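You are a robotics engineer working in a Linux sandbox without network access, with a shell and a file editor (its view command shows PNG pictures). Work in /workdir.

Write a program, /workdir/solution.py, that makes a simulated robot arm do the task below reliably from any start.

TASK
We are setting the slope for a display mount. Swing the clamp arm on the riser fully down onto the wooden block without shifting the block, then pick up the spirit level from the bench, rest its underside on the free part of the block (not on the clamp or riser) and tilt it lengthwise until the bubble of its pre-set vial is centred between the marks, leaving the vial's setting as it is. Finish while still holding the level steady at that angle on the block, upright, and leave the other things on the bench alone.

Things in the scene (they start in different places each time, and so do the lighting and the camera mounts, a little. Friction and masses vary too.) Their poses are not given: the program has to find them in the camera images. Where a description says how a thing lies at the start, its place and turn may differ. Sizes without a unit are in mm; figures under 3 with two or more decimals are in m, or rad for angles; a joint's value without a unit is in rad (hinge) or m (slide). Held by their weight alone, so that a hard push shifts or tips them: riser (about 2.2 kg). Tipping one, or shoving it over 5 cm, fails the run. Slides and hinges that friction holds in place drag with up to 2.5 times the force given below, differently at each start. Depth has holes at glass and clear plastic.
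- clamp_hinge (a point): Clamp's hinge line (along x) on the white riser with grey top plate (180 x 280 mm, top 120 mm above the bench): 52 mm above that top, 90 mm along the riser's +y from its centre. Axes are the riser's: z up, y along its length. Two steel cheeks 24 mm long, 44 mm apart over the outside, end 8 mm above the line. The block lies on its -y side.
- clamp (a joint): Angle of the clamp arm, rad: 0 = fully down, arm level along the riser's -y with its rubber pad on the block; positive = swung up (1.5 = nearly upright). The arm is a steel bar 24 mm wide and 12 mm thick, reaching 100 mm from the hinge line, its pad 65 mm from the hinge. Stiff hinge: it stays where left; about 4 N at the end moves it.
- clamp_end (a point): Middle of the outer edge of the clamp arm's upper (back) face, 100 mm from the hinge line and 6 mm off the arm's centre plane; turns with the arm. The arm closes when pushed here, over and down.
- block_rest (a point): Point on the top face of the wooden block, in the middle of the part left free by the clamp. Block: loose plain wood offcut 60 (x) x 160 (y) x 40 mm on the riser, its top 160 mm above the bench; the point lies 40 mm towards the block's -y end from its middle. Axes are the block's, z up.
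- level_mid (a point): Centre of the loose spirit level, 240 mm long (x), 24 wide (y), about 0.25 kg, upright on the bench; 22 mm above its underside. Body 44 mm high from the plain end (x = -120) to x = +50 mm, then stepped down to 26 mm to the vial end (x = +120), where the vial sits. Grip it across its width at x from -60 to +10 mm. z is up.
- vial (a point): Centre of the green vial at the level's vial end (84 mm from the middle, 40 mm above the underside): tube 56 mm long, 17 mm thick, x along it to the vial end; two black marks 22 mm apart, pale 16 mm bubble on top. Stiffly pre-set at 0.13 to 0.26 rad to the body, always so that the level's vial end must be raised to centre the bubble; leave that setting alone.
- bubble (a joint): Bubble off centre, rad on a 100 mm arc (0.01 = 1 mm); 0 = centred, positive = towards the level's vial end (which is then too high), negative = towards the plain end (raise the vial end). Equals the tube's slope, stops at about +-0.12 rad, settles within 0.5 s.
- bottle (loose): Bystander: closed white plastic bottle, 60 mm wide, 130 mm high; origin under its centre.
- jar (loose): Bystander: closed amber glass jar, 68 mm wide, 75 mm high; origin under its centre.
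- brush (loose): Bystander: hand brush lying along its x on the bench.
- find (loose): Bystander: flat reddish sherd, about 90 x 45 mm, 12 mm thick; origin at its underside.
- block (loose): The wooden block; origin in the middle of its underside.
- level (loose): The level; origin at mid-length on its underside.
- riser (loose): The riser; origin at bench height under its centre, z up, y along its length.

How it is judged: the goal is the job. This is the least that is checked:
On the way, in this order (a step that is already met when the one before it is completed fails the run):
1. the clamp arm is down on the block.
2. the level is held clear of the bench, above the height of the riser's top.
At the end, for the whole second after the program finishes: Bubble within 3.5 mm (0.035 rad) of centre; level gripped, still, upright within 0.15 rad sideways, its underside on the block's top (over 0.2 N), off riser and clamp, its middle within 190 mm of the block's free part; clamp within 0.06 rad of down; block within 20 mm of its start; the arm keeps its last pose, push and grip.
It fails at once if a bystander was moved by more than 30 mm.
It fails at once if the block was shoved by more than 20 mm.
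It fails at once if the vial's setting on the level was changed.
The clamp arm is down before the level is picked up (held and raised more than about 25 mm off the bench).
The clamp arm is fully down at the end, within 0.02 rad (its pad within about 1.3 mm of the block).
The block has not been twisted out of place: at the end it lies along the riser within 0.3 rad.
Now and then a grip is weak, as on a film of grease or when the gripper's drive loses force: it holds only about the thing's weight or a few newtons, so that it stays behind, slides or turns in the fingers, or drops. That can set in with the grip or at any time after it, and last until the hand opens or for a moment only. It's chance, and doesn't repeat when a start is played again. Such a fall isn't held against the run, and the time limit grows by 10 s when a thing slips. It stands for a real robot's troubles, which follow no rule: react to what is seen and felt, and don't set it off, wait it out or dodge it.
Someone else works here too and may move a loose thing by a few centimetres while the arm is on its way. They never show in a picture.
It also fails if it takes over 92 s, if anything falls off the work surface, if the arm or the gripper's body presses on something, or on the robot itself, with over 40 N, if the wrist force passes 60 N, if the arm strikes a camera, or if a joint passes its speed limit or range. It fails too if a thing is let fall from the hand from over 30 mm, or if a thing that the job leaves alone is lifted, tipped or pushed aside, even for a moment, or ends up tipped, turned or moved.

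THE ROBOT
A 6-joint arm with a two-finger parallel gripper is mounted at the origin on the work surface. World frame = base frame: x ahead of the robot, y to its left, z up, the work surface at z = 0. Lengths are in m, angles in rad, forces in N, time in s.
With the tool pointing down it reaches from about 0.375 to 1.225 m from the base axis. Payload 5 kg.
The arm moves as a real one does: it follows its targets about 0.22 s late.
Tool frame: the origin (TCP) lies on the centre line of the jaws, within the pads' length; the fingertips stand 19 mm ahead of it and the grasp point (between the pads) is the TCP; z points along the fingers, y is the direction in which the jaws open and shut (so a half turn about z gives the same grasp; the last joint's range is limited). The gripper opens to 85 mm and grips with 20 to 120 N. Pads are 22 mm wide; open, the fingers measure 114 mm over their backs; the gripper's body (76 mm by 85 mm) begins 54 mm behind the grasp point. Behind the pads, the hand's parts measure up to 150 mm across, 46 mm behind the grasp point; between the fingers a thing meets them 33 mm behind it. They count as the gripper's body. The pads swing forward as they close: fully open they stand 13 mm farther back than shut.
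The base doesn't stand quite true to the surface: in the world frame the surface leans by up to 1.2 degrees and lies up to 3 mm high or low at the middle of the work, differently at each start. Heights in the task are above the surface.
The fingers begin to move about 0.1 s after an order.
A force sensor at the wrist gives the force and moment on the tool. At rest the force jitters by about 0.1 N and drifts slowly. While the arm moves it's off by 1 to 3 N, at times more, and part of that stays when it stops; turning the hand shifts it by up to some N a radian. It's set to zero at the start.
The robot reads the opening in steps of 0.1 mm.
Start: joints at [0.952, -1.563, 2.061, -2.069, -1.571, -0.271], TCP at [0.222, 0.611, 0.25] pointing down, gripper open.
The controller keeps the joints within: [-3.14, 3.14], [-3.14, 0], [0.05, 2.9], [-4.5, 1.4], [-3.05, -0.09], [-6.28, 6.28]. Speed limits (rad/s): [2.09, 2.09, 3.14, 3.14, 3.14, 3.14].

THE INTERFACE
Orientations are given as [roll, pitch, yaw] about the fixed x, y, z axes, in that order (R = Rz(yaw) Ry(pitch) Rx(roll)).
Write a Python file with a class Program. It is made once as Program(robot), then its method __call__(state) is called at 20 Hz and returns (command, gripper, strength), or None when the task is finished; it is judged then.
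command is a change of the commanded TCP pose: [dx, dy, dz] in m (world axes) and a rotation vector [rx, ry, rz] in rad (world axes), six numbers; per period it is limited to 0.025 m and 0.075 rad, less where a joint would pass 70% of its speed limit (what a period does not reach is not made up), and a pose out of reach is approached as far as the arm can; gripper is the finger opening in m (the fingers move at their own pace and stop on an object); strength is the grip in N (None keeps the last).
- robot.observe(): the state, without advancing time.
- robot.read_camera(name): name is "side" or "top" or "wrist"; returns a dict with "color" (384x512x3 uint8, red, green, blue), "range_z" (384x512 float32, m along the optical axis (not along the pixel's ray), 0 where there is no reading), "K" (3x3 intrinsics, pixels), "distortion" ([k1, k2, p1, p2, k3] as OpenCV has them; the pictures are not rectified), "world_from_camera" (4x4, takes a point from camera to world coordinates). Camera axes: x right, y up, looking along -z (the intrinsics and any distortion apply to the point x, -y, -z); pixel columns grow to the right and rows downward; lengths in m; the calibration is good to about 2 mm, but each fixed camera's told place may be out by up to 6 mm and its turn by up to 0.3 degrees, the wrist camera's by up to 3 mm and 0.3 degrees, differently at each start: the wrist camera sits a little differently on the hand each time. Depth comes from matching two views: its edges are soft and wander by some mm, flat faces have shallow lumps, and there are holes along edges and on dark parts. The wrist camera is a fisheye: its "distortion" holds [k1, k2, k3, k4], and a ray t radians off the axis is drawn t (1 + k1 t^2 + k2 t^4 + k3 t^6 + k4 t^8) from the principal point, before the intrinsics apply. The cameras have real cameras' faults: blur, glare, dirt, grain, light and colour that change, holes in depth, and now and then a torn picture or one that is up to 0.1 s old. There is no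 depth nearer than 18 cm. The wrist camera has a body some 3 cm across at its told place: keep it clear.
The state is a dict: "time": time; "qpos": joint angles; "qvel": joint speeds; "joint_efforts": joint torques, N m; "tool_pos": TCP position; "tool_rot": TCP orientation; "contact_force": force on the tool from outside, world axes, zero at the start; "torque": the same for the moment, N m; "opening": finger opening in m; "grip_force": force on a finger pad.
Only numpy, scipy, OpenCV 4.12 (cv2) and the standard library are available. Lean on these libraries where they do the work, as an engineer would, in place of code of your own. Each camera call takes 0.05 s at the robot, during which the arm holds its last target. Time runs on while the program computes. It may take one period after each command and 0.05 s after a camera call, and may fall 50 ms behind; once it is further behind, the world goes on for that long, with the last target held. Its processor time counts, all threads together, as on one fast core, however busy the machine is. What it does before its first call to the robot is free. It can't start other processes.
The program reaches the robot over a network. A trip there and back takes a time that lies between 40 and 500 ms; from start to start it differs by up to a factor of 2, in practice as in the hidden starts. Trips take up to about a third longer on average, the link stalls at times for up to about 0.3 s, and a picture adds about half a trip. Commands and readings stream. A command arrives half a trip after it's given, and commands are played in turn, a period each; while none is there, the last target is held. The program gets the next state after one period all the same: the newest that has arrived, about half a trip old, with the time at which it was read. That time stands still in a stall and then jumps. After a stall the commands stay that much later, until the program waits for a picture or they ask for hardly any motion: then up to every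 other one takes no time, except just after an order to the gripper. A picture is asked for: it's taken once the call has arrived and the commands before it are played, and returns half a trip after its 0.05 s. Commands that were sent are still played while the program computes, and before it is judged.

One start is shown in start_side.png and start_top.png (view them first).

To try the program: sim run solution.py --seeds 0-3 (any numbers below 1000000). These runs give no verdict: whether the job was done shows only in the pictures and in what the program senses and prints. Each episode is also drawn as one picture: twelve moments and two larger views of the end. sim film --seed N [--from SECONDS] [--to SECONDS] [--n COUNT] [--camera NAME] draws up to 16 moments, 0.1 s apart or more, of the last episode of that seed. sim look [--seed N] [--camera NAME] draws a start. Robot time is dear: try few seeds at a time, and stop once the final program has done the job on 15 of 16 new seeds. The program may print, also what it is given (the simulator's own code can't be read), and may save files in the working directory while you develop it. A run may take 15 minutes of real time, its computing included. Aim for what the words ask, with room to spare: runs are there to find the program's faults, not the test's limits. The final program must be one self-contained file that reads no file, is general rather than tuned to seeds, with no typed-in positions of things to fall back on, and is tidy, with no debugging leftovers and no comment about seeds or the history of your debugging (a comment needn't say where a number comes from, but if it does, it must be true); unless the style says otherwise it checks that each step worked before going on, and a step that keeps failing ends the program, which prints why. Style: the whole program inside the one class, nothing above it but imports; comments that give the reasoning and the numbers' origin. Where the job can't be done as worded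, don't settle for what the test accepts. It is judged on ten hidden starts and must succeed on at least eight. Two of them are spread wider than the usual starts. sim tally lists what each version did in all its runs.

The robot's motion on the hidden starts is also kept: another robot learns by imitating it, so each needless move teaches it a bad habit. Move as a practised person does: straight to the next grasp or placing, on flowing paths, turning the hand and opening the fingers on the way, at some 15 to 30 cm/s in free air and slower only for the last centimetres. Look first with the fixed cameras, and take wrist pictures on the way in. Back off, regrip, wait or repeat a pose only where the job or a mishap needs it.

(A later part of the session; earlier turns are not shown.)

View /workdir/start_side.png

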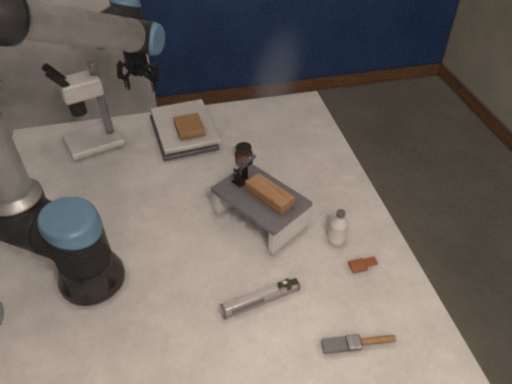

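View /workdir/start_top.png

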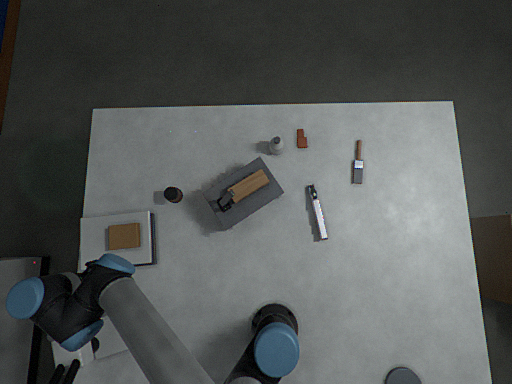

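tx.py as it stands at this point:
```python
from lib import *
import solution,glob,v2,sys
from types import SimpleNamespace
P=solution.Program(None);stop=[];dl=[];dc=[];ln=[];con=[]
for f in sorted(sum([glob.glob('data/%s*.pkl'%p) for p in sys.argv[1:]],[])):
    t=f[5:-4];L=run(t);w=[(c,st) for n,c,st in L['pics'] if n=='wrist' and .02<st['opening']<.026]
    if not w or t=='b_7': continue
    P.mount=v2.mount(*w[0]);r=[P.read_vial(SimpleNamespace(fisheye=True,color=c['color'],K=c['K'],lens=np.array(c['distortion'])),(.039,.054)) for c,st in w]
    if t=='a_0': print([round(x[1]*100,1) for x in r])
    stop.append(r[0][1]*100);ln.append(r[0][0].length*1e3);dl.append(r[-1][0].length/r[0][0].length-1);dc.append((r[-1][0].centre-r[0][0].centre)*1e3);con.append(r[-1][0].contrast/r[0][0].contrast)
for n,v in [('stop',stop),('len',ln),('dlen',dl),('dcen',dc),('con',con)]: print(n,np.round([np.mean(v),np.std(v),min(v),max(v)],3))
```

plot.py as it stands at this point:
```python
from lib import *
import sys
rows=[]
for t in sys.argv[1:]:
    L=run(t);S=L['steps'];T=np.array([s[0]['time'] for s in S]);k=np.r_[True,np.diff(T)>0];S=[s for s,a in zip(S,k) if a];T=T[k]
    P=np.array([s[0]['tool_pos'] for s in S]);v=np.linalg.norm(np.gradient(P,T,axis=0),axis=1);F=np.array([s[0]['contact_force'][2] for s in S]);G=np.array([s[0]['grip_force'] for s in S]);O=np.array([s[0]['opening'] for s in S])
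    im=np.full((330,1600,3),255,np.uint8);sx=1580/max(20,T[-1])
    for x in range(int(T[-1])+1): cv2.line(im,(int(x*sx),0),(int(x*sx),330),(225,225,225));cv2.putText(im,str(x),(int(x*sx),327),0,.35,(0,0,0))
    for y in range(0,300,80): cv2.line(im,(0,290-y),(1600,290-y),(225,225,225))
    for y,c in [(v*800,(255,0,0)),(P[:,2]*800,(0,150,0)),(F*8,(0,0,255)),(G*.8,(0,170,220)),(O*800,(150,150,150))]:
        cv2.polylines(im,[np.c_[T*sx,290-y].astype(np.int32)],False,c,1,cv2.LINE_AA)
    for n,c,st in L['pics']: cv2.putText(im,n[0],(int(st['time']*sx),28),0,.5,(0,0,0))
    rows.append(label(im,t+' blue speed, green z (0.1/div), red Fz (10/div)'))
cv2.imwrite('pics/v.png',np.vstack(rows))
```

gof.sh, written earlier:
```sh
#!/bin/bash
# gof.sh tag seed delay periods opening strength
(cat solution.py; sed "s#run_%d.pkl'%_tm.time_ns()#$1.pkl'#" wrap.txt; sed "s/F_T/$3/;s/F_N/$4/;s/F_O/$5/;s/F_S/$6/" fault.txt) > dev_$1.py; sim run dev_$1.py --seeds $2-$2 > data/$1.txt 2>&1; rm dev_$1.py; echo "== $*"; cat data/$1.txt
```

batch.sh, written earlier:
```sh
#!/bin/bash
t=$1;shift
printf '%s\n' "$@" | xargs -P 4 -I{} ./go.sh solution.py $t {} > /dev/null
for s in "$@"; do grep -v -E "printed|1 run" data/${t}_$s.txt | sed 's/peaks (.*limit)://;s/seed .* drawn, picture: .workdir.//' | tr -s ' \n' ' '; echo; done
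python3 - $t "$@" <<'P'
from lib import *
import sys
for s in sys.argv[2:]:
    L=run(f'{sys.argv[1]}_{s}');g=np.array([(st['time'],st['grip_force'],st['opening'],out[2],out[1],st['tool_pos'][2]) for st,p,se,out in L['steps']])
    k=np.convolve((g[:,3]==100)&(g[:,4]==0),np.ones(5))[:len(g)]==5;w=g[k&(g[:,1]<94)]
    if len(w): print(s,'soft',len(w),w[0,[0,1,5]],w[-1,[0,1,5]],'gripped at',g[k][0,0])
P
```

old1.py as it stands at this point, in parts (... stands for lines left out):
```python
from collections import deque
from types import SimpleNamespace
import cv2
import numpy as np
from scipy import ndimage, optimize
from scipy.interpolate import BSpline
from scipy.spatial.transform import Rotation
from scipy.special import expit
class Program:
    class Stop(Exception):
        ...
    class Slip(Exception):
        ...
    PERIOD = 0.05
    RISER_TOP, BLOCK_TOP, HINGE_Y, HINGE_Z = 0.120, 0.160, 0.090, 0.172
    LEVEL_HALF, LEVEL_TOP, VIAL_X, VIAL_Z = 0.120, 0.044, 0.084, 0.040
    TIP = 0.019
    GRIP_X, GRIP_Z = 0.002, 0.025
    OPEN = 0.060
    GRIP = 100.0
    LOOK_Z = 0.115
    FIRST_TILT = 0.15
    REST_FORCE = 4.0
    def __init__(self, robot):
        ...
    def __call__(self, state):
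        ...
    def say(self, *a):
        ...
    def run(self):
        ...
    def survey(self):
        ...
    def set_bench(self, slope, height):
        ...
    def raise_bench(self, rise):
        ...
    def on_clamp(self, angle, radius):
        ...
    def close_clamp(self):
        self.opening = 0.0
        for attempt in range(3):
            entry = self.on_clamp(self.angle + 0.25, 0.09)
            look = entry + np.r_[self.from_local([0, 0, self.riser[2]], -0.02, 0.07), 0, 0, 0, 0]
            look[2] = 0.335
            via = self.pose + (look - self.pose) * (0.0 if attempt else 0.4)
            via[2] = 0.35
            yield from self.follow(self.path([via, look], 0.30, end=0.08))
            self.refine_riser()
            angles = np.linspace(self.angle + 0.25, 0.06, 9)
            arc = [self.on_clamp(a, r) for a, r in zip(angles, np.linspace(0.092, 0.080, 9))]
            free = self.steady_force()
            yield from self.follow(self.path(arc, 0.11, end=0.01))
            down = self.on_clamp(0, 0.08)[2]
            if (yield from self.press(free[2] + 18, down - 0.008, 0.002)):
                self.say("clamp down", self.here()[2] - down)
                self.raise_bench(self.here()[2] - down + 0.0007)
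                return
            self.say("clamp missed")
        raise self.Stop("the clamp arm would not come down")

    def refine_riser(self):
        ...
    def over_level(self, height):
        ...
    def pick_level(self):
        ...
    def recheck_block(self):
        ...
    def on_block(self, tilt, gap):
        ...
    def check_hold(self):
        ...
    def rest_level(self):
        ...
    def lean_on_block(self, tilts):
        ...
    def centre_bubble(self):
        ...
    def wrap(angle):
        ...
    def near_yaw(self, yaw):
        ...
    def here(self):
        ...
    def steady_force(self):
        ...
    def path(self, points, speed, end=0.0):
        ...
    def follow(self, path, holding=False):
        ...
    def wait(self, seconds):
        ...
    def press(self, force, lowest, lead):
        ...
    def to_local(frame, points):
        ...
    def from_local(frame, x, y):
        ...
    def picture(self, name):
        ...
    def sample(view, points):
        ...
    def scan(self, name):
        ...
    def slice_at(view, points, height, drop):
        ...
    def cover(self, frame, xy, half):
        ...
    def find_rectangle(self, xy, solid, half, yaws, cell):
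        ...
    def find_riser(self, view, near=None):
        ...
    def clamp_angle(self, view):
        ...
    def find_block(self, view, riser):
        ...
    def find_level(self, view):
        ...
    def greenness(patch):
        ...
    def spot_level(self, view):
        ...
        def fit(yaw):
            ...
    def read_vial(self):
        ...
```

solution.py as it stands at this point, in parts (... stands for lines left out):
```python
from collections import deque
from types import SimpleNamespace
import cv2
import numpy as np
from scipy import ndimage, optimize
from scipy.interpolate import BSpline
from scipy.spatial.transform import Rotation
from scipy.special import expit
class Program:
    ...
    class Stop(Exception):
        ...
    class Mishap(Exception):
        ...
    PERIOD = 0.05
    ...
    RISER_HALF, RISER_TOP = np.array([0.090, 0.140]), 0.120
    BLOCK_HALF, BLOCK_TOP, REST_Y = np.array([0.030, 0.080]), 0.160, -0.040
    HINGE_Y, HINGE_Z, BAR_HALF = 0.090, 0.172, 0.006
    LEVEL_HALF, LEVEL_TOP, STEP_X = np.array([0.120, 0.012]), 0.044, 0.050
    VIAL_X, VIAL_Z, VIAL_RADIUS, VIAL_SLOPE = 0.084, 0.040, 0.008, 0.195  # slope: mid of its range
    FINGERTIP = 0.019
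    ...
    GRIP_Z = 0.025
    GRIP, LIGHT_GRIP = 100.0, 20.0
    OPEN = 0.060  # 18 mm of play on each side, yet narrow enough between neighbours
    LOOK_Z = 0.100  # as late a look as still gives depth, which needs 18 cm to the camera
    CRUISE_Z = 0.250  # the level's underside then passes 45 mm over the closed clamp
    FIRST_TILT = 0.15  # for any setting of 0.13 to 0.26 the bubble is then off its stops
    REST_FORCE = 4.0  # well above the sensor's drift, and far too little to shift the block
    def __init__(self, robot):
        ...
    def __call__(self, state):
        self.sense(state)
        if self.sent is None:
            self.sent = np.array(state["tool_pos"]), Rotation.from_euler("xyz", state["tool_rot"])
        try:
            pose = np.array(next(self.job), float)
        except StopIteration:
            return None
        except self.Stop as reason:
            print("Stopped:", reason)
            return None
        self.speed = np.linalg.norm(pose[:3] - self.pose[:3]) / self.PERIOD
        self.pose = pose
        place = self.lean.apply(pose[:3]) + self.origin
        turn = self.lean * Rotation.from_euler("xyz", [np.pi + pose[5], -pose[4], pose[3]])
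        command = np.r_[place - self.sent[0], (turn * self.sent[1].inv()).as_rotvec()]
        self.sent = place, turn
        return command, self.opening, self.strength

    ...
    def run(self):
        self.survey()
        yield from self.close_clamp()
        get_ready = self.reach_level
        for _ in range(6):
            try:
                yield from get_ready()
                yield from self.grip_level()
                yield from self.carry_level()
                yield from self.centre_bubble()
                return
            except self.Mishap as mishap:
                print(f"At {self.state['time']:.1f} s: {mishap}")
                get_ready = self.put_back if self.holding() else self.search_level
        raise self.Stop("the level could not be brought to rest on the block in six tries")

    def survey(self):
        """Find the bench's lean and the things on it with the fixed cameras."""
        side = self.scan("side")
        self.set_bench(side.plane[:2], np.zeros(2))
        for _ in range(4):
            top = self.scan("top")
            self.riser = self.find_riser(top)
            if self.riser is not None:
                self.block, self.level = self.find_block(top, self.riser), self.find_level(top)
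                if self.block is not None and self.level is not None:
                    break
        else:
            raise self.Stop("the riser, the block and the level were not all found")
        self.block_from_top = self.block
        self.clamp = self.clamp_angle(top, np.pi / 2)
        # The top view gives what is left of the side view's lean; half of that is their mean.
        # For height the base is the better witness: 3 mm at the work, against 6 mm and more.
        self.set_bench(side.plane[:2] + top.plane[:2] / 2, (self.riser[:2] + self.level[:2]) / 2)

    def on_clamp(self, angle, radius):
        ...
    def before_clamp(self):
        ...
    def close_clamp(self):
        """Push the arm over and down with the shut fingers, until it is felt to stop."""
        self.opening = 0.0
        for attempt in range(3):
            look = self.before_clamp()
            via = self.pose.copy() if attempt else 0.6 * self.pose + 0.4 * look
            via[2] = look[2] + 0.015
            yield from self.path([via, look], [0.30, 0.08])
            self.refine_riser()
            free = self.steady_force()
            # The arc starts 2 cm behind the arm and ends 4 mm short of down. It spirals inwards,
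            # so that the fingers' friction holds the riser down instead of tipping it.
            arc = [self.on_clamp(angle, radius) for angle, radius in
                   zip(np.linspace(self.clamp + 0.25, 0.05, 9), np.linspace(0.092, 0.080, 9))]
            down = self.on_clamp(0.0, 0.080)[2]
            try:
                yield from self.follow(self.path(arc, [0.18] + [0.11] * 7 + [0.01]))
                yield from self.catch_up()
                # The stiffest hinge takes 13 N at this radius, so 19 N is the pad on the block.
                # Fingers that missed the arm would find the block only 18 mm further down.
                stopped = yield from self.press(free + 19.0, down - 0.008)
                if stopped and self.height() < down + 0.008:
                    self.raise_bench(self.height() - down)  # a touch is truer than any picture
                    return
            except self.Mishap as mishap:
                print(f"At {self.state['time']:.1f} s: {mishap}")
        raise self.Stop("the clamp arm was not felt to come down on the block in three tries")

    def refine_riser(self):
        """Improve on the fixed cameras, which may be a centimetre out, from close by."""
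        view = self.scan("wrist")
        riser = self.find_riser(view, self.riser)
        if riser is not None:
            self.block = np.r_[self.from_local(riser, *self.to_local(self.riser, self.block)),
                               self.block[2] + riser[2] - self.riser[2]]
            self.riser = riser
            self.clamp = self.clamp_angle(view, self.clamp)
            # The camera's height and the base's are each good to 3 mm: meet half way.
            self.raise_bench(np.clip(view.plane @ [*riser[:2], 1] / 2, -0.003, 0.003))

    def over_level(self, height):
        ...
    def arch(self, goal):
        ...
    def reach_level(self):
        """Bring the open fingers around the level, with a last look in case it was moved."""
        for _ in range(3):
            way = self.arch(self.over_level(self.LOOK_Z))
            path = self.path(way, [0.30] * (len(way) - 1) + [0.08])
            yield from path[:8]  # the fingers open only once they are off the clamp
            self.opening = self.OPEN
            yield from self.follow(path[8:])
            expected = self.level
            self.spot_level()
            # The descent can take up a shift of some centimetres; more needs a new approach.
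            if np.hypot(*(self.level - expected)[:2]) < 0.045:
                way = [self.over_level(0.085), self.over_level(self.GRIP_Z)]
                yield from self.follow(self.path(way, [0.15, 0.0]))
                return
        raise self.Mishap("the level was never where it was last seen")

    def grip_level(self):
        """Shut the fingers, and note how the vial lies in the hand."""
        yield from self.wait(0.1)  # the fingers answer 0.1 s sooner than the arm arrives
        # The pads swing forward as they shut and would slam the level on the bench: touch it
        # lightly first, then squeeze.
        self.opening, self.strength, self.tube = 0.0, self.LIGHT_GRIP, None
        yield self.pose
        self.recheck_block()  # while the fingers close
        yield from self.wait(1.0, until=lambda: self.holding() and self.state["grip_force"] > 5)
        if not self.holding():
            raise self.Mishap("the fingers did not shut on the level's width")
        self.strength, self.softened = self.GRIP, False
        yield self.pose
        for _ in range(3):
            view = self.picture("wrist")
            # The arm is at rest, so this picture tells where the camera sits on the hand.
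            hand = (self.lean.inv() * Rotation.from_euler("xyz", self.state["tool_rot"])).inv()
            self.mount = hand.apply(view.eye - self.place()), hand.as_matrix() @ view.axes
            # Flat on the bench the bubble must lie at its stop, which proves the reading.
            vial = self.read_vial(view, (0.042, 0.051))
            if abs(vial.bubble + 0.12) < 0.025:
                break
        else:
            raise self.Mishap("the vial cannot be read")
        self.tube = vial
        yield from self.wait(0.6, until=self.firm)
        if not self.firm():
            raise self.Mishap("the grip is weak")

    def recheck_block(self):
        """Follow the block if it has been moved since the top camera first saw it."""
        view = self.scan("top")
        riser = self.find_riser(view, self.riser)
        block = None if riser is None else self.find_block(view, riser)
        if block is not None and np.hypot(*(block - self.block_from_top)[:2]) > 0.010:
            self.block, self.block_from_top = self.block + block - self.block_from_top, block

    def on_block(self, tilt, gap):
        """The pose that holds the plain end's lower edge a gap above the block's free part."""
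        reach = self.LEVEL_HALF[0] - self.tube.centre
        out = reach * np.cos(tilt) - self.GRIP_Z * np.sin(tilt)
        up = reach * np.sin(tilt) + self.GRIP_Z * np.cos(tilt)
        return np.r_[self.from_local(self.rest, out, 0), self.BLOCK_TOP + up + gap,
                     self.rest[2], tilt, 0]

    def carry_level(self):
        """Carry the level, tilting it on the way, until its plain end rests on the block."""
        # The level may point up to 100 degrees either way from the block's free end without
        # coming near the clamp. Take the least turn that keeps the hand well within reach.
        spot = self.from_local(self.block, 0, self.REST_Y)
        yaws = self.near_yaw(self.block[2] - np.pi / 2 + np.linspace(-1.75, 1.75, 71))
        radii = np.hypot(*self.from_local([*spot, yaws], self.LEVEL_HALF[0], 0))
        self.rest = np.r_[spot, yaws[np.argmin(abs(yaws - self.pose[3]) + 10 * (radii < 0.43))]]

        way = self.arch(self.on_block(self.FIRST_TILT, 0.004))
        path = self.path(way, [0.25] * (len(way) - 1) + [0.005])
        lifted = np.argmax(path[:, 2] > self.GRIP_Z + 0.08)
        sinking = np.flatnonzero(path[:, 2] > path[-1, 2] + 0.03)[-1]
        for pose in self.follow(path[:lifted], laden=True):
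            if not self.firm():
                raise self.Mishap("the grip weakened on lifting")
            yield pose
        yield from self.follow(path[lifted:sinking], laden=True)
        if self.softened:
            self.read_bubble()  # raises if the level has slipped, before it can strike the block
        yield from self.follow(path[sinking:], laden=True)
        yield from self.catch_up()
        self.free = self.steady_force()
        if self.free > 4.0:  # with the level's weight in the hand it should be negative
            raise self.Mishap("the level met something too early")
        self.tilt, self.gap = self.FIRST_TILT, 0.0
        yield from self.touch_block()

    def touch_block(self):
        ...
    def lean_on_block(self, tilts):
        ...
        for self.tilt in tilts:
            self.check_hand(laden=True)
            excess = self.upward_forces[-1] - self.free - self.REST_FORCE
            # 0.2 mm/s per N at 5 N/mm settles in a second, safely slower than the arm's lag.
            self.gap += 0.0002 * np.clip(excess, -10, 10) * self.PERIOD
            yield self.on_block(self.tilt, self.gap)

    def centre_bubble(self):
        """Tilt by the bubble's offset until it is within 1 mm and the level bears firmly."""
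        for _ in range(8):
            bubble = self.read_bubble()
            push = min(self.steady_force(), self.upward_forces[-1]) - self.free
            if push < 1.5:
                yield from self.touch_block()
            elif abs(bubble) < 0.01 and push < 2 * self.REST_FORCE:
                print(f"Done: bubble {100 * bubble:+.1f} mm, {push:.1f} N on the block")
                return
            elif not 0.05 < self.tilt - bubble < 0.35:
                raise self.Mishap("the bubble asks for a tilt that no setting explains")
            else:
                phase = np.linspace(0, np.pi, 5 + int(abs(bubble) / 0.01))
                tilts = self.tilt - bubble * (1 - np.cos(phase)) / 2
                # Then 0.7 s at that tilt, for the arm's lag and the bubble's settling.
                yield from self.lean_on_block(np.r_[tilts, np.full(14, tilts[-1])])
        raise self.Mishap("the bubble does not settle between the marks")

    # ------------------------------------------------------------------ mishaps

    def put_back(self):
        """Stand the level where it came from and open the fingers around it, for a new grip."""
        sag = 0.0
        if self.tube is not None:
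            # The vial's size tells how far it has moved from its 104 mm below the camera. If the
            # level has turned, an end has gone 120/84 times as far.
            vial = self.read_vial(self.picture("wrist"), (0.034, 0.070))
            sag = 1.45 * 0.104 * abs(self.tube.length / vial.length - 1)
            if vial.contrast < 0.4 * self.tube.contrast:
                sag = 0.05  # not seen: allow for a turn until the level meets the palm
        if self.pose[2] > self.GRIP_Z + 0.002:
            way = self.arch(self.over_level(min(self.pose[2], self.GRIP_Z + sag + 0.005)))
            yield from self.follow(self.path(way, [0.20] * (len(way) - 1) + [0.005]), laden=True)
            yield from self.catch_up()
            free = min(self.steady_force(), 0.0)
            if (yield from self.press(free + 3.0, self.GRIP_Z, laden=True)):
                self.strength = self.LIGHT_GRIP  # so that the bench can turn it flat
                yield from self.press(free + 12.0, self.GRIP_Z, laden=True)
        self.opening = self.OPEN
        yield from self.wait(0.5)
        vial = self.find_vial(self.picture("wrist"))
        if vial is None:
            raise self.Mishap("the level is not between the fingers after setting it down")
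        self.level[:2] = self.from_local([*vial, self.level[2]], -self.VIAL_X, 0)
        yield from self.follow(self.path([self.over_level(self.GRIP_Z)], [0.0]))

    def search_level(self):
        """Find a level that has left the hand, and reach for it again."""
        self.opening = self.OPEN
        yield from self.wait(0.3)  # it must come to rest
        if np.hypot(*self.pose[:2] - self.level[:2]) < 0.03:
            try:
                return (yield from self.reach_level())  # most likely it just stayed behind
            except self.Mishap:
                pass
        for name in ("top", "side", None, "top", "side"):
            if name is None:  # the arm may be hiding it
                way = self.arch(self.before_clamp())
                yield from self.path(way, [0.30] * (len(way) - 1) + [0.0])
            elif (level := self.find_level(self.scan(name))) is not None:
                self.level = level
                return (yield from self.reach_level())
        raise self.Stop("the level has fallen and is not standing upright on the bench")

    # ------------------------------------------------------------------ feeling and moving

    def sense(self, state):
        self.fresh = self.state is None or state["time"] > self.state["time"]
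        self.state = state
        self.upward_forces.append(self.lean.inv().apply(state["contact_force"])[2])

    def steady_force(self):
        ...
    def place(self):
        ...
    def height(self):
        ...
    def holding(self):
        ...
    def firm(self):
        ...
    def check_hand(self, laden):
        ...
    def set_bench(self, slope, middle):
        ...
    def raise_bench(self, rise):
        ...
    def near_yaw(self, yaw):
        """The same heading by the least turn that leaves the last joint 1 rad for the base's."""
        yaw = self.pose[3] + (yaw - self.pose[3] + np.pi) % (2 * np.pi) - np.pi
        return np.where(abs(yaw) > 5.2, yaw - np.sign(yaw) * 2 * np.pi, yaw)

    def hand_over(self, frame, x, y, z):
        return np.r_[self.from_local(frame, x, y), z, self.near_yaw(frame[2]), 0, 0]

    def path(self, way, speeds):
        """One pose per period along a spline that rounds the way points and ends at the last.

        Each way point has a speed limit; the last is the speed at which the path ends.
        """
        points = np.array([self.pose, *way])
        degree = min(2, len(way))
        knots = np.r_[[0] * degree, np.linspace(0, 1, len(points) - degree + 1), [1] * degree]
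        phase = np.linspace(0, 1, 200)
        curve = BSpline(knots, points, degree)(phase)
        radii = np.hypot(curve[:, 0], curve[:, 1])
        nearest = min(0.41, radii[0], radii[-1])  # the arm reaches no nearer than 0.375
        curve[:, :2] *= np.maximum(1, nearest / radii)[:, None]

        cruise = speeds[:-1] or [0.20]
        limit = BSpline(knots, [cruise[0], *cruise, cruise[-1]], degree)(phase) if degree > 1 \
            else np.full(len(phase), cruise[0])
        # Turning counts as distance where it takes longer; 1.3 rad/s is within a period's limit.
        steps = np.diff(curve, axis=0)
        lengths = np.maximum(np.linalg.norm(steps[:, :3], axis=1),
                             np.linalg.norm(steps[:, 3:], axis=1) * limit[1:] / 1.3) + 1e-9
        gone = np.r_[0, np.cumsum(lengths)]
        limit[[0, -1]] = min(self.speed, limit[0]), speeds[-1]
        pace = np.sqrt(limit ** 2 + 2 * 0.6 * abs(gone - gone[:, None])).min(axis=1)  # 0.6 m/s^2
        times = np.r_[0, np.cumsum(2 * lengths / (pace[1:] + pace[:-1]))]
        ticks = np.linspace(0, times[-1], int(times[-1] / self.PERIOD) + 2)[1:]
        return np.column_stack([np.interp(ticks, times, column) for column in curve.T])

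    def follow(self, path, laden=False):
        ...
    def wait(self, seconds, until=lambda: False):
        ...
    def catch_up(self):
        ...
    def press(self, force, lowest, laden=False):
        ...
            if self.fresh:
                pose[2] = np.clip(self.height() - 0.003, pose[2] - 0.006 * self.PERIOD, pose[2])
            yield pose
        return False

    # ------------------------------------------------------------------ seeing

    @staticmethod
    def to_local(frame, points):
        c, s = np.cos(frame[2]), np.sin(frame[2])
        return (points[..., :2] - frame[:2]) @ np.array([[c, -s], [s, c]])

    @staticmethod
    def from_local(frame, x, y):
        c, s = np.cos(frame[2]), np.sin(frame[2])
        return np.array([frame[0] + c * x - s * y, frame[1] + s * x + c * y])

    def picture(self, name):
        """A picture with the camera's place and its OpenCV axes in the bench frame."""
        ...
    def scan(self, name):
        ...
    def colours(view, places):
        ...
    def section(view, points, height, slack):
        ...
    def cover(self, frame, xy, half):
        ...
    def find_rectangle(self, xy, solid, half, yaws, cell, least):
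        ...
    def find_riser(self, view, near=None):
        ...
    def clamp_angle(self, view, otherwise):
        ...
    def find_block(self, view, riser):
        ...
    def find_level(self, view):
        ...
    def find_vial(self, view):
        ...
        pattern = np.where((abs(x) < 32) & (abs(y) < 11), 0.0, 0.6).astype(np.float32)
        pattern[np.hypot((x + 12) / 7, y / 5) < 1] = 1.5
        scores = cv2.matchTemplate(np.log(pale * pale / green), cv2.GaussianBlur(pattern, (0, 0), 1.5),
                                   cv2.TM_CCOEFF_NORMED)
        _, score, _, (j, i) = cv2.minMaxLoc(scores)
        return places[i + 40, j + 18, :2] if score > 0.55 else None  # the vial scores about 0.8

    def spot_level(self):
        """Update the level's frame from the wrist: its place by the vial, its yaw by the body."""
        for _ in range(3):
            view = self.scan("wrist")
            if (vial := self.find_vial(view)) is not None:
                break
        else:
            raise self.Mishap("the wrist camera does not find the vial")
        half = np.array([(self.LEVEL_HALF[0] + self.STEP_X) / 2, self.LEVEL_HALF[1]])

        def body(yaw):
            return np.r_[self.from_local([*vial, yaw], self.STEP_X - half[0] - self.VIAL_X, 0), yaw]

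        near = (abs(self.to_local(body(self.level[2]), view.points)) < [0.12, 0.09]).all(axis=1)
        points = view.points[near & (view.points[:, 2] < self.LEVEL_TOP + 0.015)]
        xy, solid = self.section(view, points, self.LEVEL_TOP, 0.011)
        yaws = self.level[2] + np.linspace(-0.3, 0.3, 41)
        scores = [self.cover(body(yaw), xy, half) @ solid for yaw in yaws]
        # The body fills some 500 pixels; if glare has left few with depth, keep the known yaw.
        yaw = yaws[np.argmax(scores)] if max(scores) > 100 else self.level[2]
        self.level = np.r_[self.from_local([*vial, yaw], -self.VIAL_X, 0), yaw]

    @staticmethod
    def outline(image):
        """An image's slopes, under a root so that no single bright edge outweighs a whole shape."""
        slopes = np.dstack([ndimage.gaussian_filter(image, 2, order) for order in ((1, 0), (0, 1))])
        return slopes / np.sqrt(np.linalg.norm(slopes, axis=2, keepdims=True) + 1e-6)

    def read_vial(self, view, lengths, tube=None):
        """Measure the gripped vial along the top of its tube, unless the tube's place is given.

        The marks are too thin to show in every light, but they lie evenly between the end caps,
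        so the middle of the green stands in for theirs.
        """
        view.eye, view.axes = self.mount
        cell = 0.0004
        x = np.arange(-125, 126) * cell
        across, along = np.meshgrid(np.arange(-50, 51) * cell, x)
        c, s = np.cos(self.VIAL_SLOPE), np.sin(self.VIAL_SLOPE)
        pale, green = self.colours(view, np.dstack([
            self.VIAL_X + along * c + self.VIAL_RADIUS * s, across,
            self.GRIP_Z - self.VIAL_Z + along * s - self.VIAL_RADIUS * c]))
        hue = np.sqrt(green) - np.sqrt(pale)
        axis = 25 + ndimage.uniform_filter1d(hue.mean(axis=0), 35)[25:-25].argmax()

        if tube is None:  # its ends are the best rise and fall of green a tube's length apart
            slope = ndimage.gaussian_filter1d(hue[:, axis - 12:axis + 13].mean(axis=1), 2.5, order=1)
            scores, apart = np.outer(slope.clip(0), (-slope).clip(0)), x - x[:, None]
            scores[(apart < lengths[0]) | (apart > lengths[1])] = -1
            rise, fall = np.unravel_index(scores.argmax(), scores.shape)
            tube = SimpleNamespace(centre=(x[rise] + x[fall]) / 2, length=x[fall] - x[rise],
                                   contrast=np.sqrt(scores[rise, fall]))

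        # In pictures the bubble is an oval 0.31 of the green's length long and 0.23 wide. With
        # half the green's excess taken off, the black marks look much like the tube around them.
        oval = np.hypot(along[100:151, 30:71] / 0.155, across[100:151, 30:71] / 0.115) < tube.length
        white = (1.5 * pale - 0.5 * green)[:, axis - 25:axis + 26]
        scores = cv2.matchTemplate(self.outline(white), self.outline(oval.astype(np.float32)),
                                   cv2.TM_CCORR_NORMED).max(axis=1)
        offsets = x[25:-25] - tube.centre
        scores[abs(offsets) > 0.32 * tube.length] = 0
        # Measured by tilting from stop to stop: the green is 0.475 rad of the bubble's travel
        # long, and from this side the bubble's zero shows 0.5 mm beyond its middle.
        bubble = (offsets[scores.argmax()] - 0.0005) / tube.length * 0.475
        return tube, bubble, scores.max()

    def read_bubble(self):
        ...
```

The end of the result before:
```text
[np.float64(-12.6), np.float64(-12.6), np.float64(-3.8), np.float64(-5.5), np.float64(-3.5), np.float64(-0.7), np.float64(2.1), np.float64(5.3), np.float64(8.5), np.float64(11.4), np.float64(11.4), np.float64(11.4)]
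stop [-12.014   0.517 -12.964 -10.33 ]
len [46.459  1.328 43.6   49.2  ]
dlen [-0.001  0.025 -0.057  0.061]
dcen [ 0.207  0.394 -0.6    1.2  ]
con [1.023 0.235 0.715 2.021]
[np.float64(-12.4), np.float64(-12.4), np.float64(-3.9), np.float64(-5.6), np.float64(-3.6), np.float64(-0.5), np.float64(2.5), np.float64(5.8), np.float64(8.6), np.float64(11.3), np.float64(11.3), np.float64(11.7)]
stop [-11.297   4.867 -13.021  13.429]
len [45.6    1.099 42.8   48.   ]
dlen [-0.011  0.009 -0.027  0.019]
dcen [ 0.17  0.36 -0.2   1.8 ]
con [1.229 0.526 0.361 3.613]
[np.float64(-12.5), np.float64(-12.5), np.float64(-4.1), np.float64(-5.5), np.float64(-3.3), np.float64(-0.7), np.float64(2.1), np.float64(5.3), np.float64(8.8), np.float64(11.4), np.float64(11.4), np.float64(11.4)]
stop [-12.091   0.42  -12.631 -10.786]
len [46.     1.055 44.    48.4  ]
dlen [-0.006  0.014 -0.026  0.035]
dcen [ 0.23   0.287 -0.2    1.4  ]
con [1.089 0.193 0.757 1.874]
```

```bash
cd /workdir; python3 - <<'E'
s=open('solution.py').read()
def rep(a,b,n=1):
    global s
    assert s.count(a)==n,(a,s.count(a))
    s=s.replace(a,b)
def between(a,b,new):
    global s
    i=s.index(a);j=s.index(b,i);s=s[:i]+new+s[j:]

# ---- paths
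between("    def path(self, way, speeds):","        points = np.array([self.pose, *way])",'''    def path(self, way, cruise, end=0.0):
        """One pose per period along a spline that rounds the way points and ends at the last.

        cruise is the speed, for the whole path or for each way point; end is the speed on arrival.
        """
''')
between("        cruise = speeds[:-1] or [0.20]","        # Turning counts",'''        cruise = np.broadcast_to(cruise, len(way))
        limit = BSpline(knots, [cruise[0], *cruise], degree)(phase)
''')
rep("min(self.speed, limit[0]), speeds[-1]","min(self.speed, limit[0]), end")
rep("self.path([via, look], [0.30, 0.08])","self.path([via, look], 0.30, end=0.08)")
rep("self.path(arc, [0.18] + [0.11] * 7 + [0.01])","self.path(arc, [0.18] + [0.11] * 8, end=0.01)")
rep('''            way = self.arch(self.over_level(self.LOOK_Z))
            path = self.path(way, [0.30] * (len(way) - 1) + [0.08])
''','''            path = self.path(self.arch(self.over_level(self.LOOK_Z)), 0.30, end=0.08)
''')
rep("self.path(way, [0.15, 0.0])","self.path(way, 0.15)")
rep('''        way = self.arch(self.on_block(self.FIRST_TILT, 0.004))
        path = self.path(way, [0.25] * (len(way) - 1) + [0.005])
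''','''        path = self.path(self.arch(self.on_block(self.FIRST_TILT, 0.004)), 0.25, end=0.005)
''')

# ---- grip
between("    def grip_level(self):","    def on_block(",'''    def grip_level(self):
        """Shut the fingers, and note how the vial lies in the hand."""
        yield from self.wait(0.1)  # the fingers answer 0.1 s sooner than the arm arrives
        # The pads swing forward as they shut and would slam the level on the bench: touch it
        # lightly first, then squeeze.
        self.opening, self.strength, self.tube = 0.0, self.LIGHT_GRIP, None
        self.unladen = self.steady_force()
        yield self.pose
        self.recheck_riser()  # while the fingers close
        yield from self.wait(1.0, until=self.holding)
        if not self.holding():
            raise self.Mishap("the fingers did not shut on the level's width")
        self.strength, self.softened = self.GRIP, False
        yield from self.wait(0.1)
        for _ in range(3):
            view = self.picture("wrist")
            # The arm is at rest, so this picture tells where the camera sits on the hand.
            hand = (self.lean.inv() * Rotation.from_euler("xyz", self.state["tool_rot"])).inv()
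            self.mount = hand.apply(view.eye - self.place()), hand.as_matrix() @ view.axes
            # From here the green measures 44 to 48 mm. Flat on the bench the bubble must lie at
            # its stop, which proves the reading.
            tube, bubble = self.read_vial(view, (0.041, 0.052))
            if bubble is not None and abs(bubble + 0.12) < 0.025:
                break
        else:
            raise self.Mishap("the vial cannot be read")
        self.tube = tube
        yield from self.wait(0.6, until=self.firm)
        if not self.firm():
            raise self.Mishap("the grip is weak")

    def recheck_riser(self):
        """Follow the riser if the top camera sees it further off than its 3 mm of scatter."""
        riser = self.find_riser(self.scan("top"), self.riser_from_top)
        if riser is not None and np.hypot(*(riser - self.riser_from_top)[:2]) > 0.012:
            self.move_riser(self.riser + riser - self.riser_from_top)
            self.riser_from_top = riser

    def move_riser(self, riser):
        """Take a new frame for the riser; the block goes with it."""
        self.block = np.r_[self.from_local(riser, *self.to_local(self.riser, self.block)),
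                           self.block[2] + riser[2] - self.riser[2]]
        self.riser = riser

''')
rep("        self.block_from_top = self.block\n","        self.riser_from_top = self.riser\n")
rep('''            self.block = np.r_[self.from_local(riser, *self.to_local(self.riser, self.block)),
                               self.block[2] + riser[2] - self.riser[2]]
            self.riser = riser
            self.clamp =''','''            self.move_riser(riser)
            self.clamp =''')
rep("if self.free > 4.0:  # with the level's weight in the hand it should be negative","if self.free > self.unladen + 4.0:  # the level's weight should make it 2.5 N less")

# ---- bubble loop
between("    def centre_bubble(self):","    # ------------------------------------------------------------------ mishaps",'''    def centre_bubble(self):
        """Tilt by the bubble's offset until it is centred and the level bears firmly."""
        for attempt in range(8):
            bubble = self.read_bubble()
            push = min(self.steady_force(), self.upward_forces[-1]) - self.free
            # Aim for 1 mm of the 3.5 allowed; settle for 1.5 if the readings keep scattering.
            centred = abs(bubble) < (0.010 if attempt < 3 else 0.015)
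            if push < 1.5:
                yield from self.touch_block()
            elif centred and 0.7 < push / self.REST_FORCE < 2:
                print(f"Done: bubble {100 * bubble:+.1f} mm, {push:.1f} N on the block")
                return
            elif not 0.05 < self.tilt - bubble < 0.35:
                raise self.Mishap("the bubble asks for a tilt that no setting explains")
            else:
                phase = np.linspace(0, np.pi, 5 + int(abs(bubble) / 0.01))
                tilts = self.tilt - bubble * (1 - np.cos(phase)) / 2
                # Then 0.7 s at that tilt, for the arm's lag and the bubble's settling.
                yield from self.lean_on_block(np.r_[tilts, np.full(14, tilts[-1])])
        raise self.Mishap("the bubble does not settle between the marks")

''')

# ---- mishaps
between("    def put_back(self):","    # ------------------------------------------------------------------ feeling",'''    def put_back(self):
        """Stand the level where it came from and open the fingers around it, for a new grip."""
        if self.pose[2] > self.GRIP_Z + 0.002:
            # The vial's size tells how far it has moved from its 104 mm below the camera. If the
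            # level has turned, an end has gone 120/84 times as far. If it is not to be seen,
            # allow for a turn until the level meets the palm.
            tube, bubble = self.read_vial(self.picture("wrist"), (0.034, 0.070))
            sag = 0.05 if bubble is None else 1.45 * 0.104 * abs(self.tube.length / tube.length - 1)
            way = self.arch(self.over_level(min(self.pose[2], self.GRIP_Z + sag + 0.005)))
            yield from self.follow(self.path(way, 0.20, end=0.005), laden=True)
            yield from self.catch_up()
            free = min(self.steady_force(), self.unladen)
            if (yield from self.press(free + 3.0, self.GRIP_Z, laden=True)):
                # If one end met the bench early, let the bench turn the level nearly flat.
                yield from self.press(free + 22.0, self.GRIP_Z + 0.012, laden=True)
        self.opening = self.OPEN
        yield from self.wait(1.0, until=lambda: self.state["opening"] > 0.8 * self.OPEN)
        vial = self.find_vial(self.picture("wrist"))
        if vial is None:
            raise self.Mishap("the level is not between the fingers after setting it down")
        self.level = np.r_[self.from_local([*vial, self.level[2]], -self.VIAL_X, 0), self.level[2]]
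        yield from self.follow(self.path([self.over_level(self.GRIP_Z)], 0.10))

    def search_level(self):
        """Find a level that has left the hand or was missed, and reach for it again."""
        self.opening = self.OPEN
        yield from self.wait(0.3)  # it must come to rest
        if np.hypot(*self.pose[:2] - self.level[:2]) < 0.03:
            try:
                return (yield from self.reach_level())  # most likely it just stayed behind
            except self.Mishap as mishap:
                self.report(mishap)
        for names in (("top", "side"), ("top", "side", "top")):
            for name in names:
                level = self.find_level(self.scan(name))
                if level is not None:
                    self.level = level
                    return (yield from self.reach_level())
            if self.pose[2] < self.before_clamp()[2]:  # the arm may be hiding it
                yield from self.path(self.arch(self.before_clamp()), 0.30)
        raise self.Stop("the level has fallen and is not standing upright on the bench")

    def report(self, mishap):
        print(f"At {self.state['time']:.1f} s: {mishap}")

''')
rep('''print(f"At {self.state['time']:.1f} s: {mishap}")
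                get_ready''','''self.report(mishap)
                get_ready''')
rep('''                print(f"At {self.state['time']:.1f} s: {mishap}")
        raise self.Stop("the clamp''','''                self.report(mishap)
        raise self.Stop("the clamp''')

# ---- sight
between("    def spot_level(self):","    @staticmethod\n    def outline",'''    def spot_level(self):
        """Update the level's frame from the wrist: its place by the vial, its yaw by the body."""
        for _ in range(3):
            view = self.scan("wrist")
            vial = self.find_vial(view)
            if vial is not None:
                break
        else:
            under = (abs(self.to_local(self.level, view.points)) < self.LEVEL_HALF).all(axis=1)
            heights = view.points[under, 2]
            if np.sum(abs(heights - 2 * self.LEVEL_HALF[1]) < 0.006) > 0.5 * len(heights):
                raise self.Stop("the level lies on its side, and this program cannot stand it up")
            raise self.Mishap("the wrist camera does not find the vial")
        half = np.array([(self.LEVEL_HALF[0] + self.STEP_X) / 2, self.LEVEL_HALF[1]])

        def body(yaw):
            return np.r_[self.from_local([*vial, yaw], self.STEP_X - half[0] - self.VIAL_X, 0), yaw]

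        near = (abs(self.to_local(body(self.level[2]), view.points)) < [0.12, 0.09]).all(axis=1)
        points = view.points[near & (view.points[:, 2] < self.LEVEL_TOP + 0.015)]
        xy, solid = self.section(view, points, self.LEVEL_TOP, 0.011)
        yaws = self.level[2] + np.linspace(-0.3, 0.3, 41)
        scores = [self.cover(body(yaw), xy, half) @ solid for yaw in yaws]
        # The body scores some 500 pixels; if glare has left few with depth, keep the known yaw.
        yaw = yaws[np.argmax(scores)] if max(scores) > 100 else self.level[2]
        self.level = np.r_[self.from_local([*vial, yaw], -self.VIAL_X, 0), yaw]

''')
rep('''        """Measure the gripped vial along the top of its tube, unless the tube's place is given.

        The marks are too thin to show in every light, but they lie evenly between the end caps,
        so the middle of the green stands in for theirs.
''','''        """The gripped vial's tube (measured, unless given) and its bubble in rad (None if unseen).

        The picture is resampled along the top of the tube. The marks are too thin to show in every
        light, but they lie evenly between the end caps, so the green's middle stands in for theirs.
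''')
between("        hue = np.sqrt(green)","        # In pictures the bubble",'''        # The fingers centre the tube to within 4 mm. Under the root, neither a tinted bright bench
        # nor the dark end caps pass for green.
        hue = np.sqrt(green) - np.sqrt(pale)
        axis = 40 + ndimage.uniform_filter1d(hue.mean(axis=0), 35)[40:-40].argmax()

        if tube is None:  # its ends are the best rise and fall of green a tube's length apart
            slope = ndimage.gaussian_filter1d(hue[:, axis - 12:axis + 13].mean(axis=1), 2.5, order=1)
            scores, apart = np.outer(slope.clip(0), (-slope).clip(0)), x - x[:, None]
            scores[(apart < lengths[0]) | (apart > lengths[1])] = -1
            rise, fall = np.unravel_index(scores.argmax(), scores.shape)
            tube = SimpleNamespace(centre=(x[rise] + x[fall]) / 2, length=x[fall] - x[rise])

''')
i=s.index("        # Measured by tilting from stop to stop")
s=s[:i]+'''        if scores.max() < 0.5:  # a bubble scores 0.65 to 0.9
            return tube, None
        # Measured by tilting from stop to stop: the green is 0.475 rad of the bubble's travel long.
        return tube, offsets[scores.argmax()] / tube.length * 0.475

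    def read_bubble(self):
        """The bubble's offset in rad, from a picture that shows the level still as gripped."""
        gripped = self.tube
        for _ in range(3):
            view = self.picture("wrist")
            self.check_hand(laden=True)
            tube, bubble = self.read_vial(view, (0.8 * gripped.length, 1.2 * gripped.length))
            # Light changes the tube's length by up to 4%; 8% is 8 mm nearer or further.
            if abs(tube.length / gripped.length - 1) > 0.08 or abs(tube.centre - gripped.centre) > 0.003:
                # If the grip has never given, the fault is in the picture.
                bubble = None if self.softened else self.read_vial(view, None, gripped)[1]
            if bubble is not None:
                return bubble
        raise self.Mishap("the level has slipped in the fingers, or its bubble cannot be seen")
'''
rep('''            if np.hypot(*(self.level - expected)[:2]) < 0.045:
''','''            if np.hypot(*(self.level - expected)[:2]) < 0.045:
                beside = abs(self.to_local(self.riser, self.level)) - self.RISER_HALF
                if np.linalg.norm(beside.clip(0)) < 0.055:  # less than half the hand's width
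                    raise self.Stop("the level lies too close to the riser for the hand")
''')
open('solution.py','w').write(s)
E
sed -i 's/r\[0\]\[1\]\*100/r[0][1]*100/; s/;con.append.*//; s/,(.con.,con)//' tx.py; python3 tx.py a_ b_ c_ d_; ./batch.sh e 104 107 105 109
```

```text
[np.float64(-12.0), np.float64(-12.0), np.float64(-3.6), np.float64(-5.0), np.float64(-2.8), np.float64(-0.2), np.float64(2.6), np.float64(5.8), np.float64(9.3), np.float64(11.9), np.float64(11.9), np.float64(11.9)]
stop [-11.574   0.418 -12.091 -10.292]
len [46.     1.055 44.    48.4  ]
dlen [-0.006  0.014 -0.026  0.035]
dcen [ 0.23   0.287 -0.2    1.4  ]
seed 104: ran (17.82 s, 0.16 s of it while the program computed) {'wrist_N': 30.39, 'joint_speed': 0.35} Done: bubble +0.2 mm, 3.9 N on the block pics/film_50_104.png 
seed 107: ran (15.72 s, 0.17 s of it while the program computed) {'wrist_N': 31.75, 'joint_speed': 0.52} Done: bubble +0.4 mm, 3.6 N on the block pics/film_49_107.png 
seed 105: ran (16.63 s, 0.15 s of it while the program computed) {'wrist_N': 30.26, 'joint_speed': 0.3}; upsets: ['level was moved 29 mm at 7.8 s'] Done: bubble +0.2 mm, 4.0 N on the block pics/film_47_105.png 
seed 109: ran (15.76 s, 0.15 s of it while the program computed) {'wrist_N': 31.32, 'joint_speed': 0.34} Done: bubble -1.0 mm, 3.5 N on the block pics/film_48_109.png
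```

```bash
cd /workdir; python3 - <<'E'
s=open('solution.py').read()
a='''        command = np.r_[place - self.sent[0], (turn * self.sent[1].inv()).as_rotvec()]
        self.sent = place, turn
'''
b='''        step = place - self.sent[0]
        step /= max(1.0, np.linalg.norm(step) / 0.02)  # what the robot clipped would be lost
        command = np.r_[step, (turn * self.sent[1].inv()).as_rotvec()]
        self.sent = self.sent[0] + step, turn
'''
assert a in s;open('solution.py','w').write(s.replace(a,b))
E
cat > h_clamp.txt <<'E'

_L=Program
class Program(_L):
    _once=True
    def refine_riser(s):
        _L.refine_riser(s)
        if s._once: s._once=False;s.move_riser(np.r_[s.from_local(s.riser,.032,0),s.riser[2]])
E
cat > h_turn.txt <<'E'

_L=Program
class Program(_L):
    _once=True;_soft=False
    def firm(s): return _L.firm(s) and not s._soft
    def put_back(s):
        yield from _L.put_back(s);s._soft=False
    def centre_bubble(s):
        if s._once:
            s._once=False;p=s.pose.copy();m=0
            for i in range(75):
                m=max(m,s.upward_forces[-1])
                if m>30: break
                p[2]-=.0004;yield p
            print('turned by',i*.4,'mm, force',m);s._soft=True
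            yield s.on_block(s.tilt,s.gap-i*.0004+.005);yield from s.follow([s.pose]*5,True)
        yield from _L.centre_bubble(s)
E
cat > h_flag.txt <<'E'

_L=Program
class Program(_L):
    def firm(s): return _L.firm(s) and s.pose[2]<.15
E
cat > goh.sh <<'E'
#!/bin/bash
(cat solution.py; sed "s#run_%d.pkl'%_tm.time_ns()#$1.pkl'#" wrap.txt; cat $1.txt) > dev_$1.py; sim run dev_$1.py --seeds $2-$2 > data/$1.txt 2>&1; rm dev_$1.py; echo "== $*"; cat data/$1.txt
E
chmod +x goh.sh; ./goh.sh h_clamp 101 & ./goh.sh h_turn 110 & ./goh.sh h_flag 111 & ./gof.sh f2 4 1.6 8 0.04 20; wait; python3 plot.py h_clamp h_turn h_flag f2
```

View /workdir/pics/v.png

```text
== h_flag 111
seed 111: ran (18.02 s, 0.13 s of it while the program computed)
  peaks (forces smoothed over 0.04 s; joint_speed as a share of its limit): {'wrist_N': 36.85, 'joint_speed': 0.32}
  printed:
    At 9.1 s: the grip weakened on lifting
    Done: bubble +0.0 mm, 4.1 N on the block
seed 111 drawn, picture: /workdir/pics/film_53_111.png
1 run
== h_clamp 101
seed 101: ran (24.21 s, 0.14 s of it while the program computed)
  peaks (forces smoothed over 0.04 s; joint_speed as a share of its limit): {'wrist_N': 36.21, 'joint_speed': 0.26}
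  printed:
    At 15.5 s: the grip weakened on lifting
    Done: bubble +0.8 mm, 5.7 N on the block
seed 101 drawn, picture: /workdir/pics/film_52_101.png
1 run
== f2 4 1.6 8 0.04 20
seed 4: ran (21.34 s, 0.2 s of it while the program computed)
  peaks (forces smoothed over 0.04 s; joint_speed as a share of its limit): {'wrist_N': 32.5, 'joint_speed': 0.34}
  printed:
    fault at 11.2333 [ 0.54752608 -0.24537565  0.23663991]
    At 11.5 s: the level left the fingers
    Done: bubble +0.2 mm, 4.3 N on the block
seed 4 drawn, picture: /workdir/pics/film_51_4.png
1 run
== h_turn 110
seed 110: ran (39.32 s, 0.18 s of it while the program computed)
  peaks (forces smoothed over 0.04 s; joint_speed as a share of its limit): {'wrist_N': 34.04, 'joint_speed': 0.3}
  printed:
    turned by 29.6 mm, force 24.81249317388009
    At 19.0 s: the level has slipped in the fingers, or its bubble cannot be seen
    Done: bubble +0.2 mm, 3.2 N on the block
seed 110 drawn, picture: /workdir/pics/film_54_110.png
1 run
```

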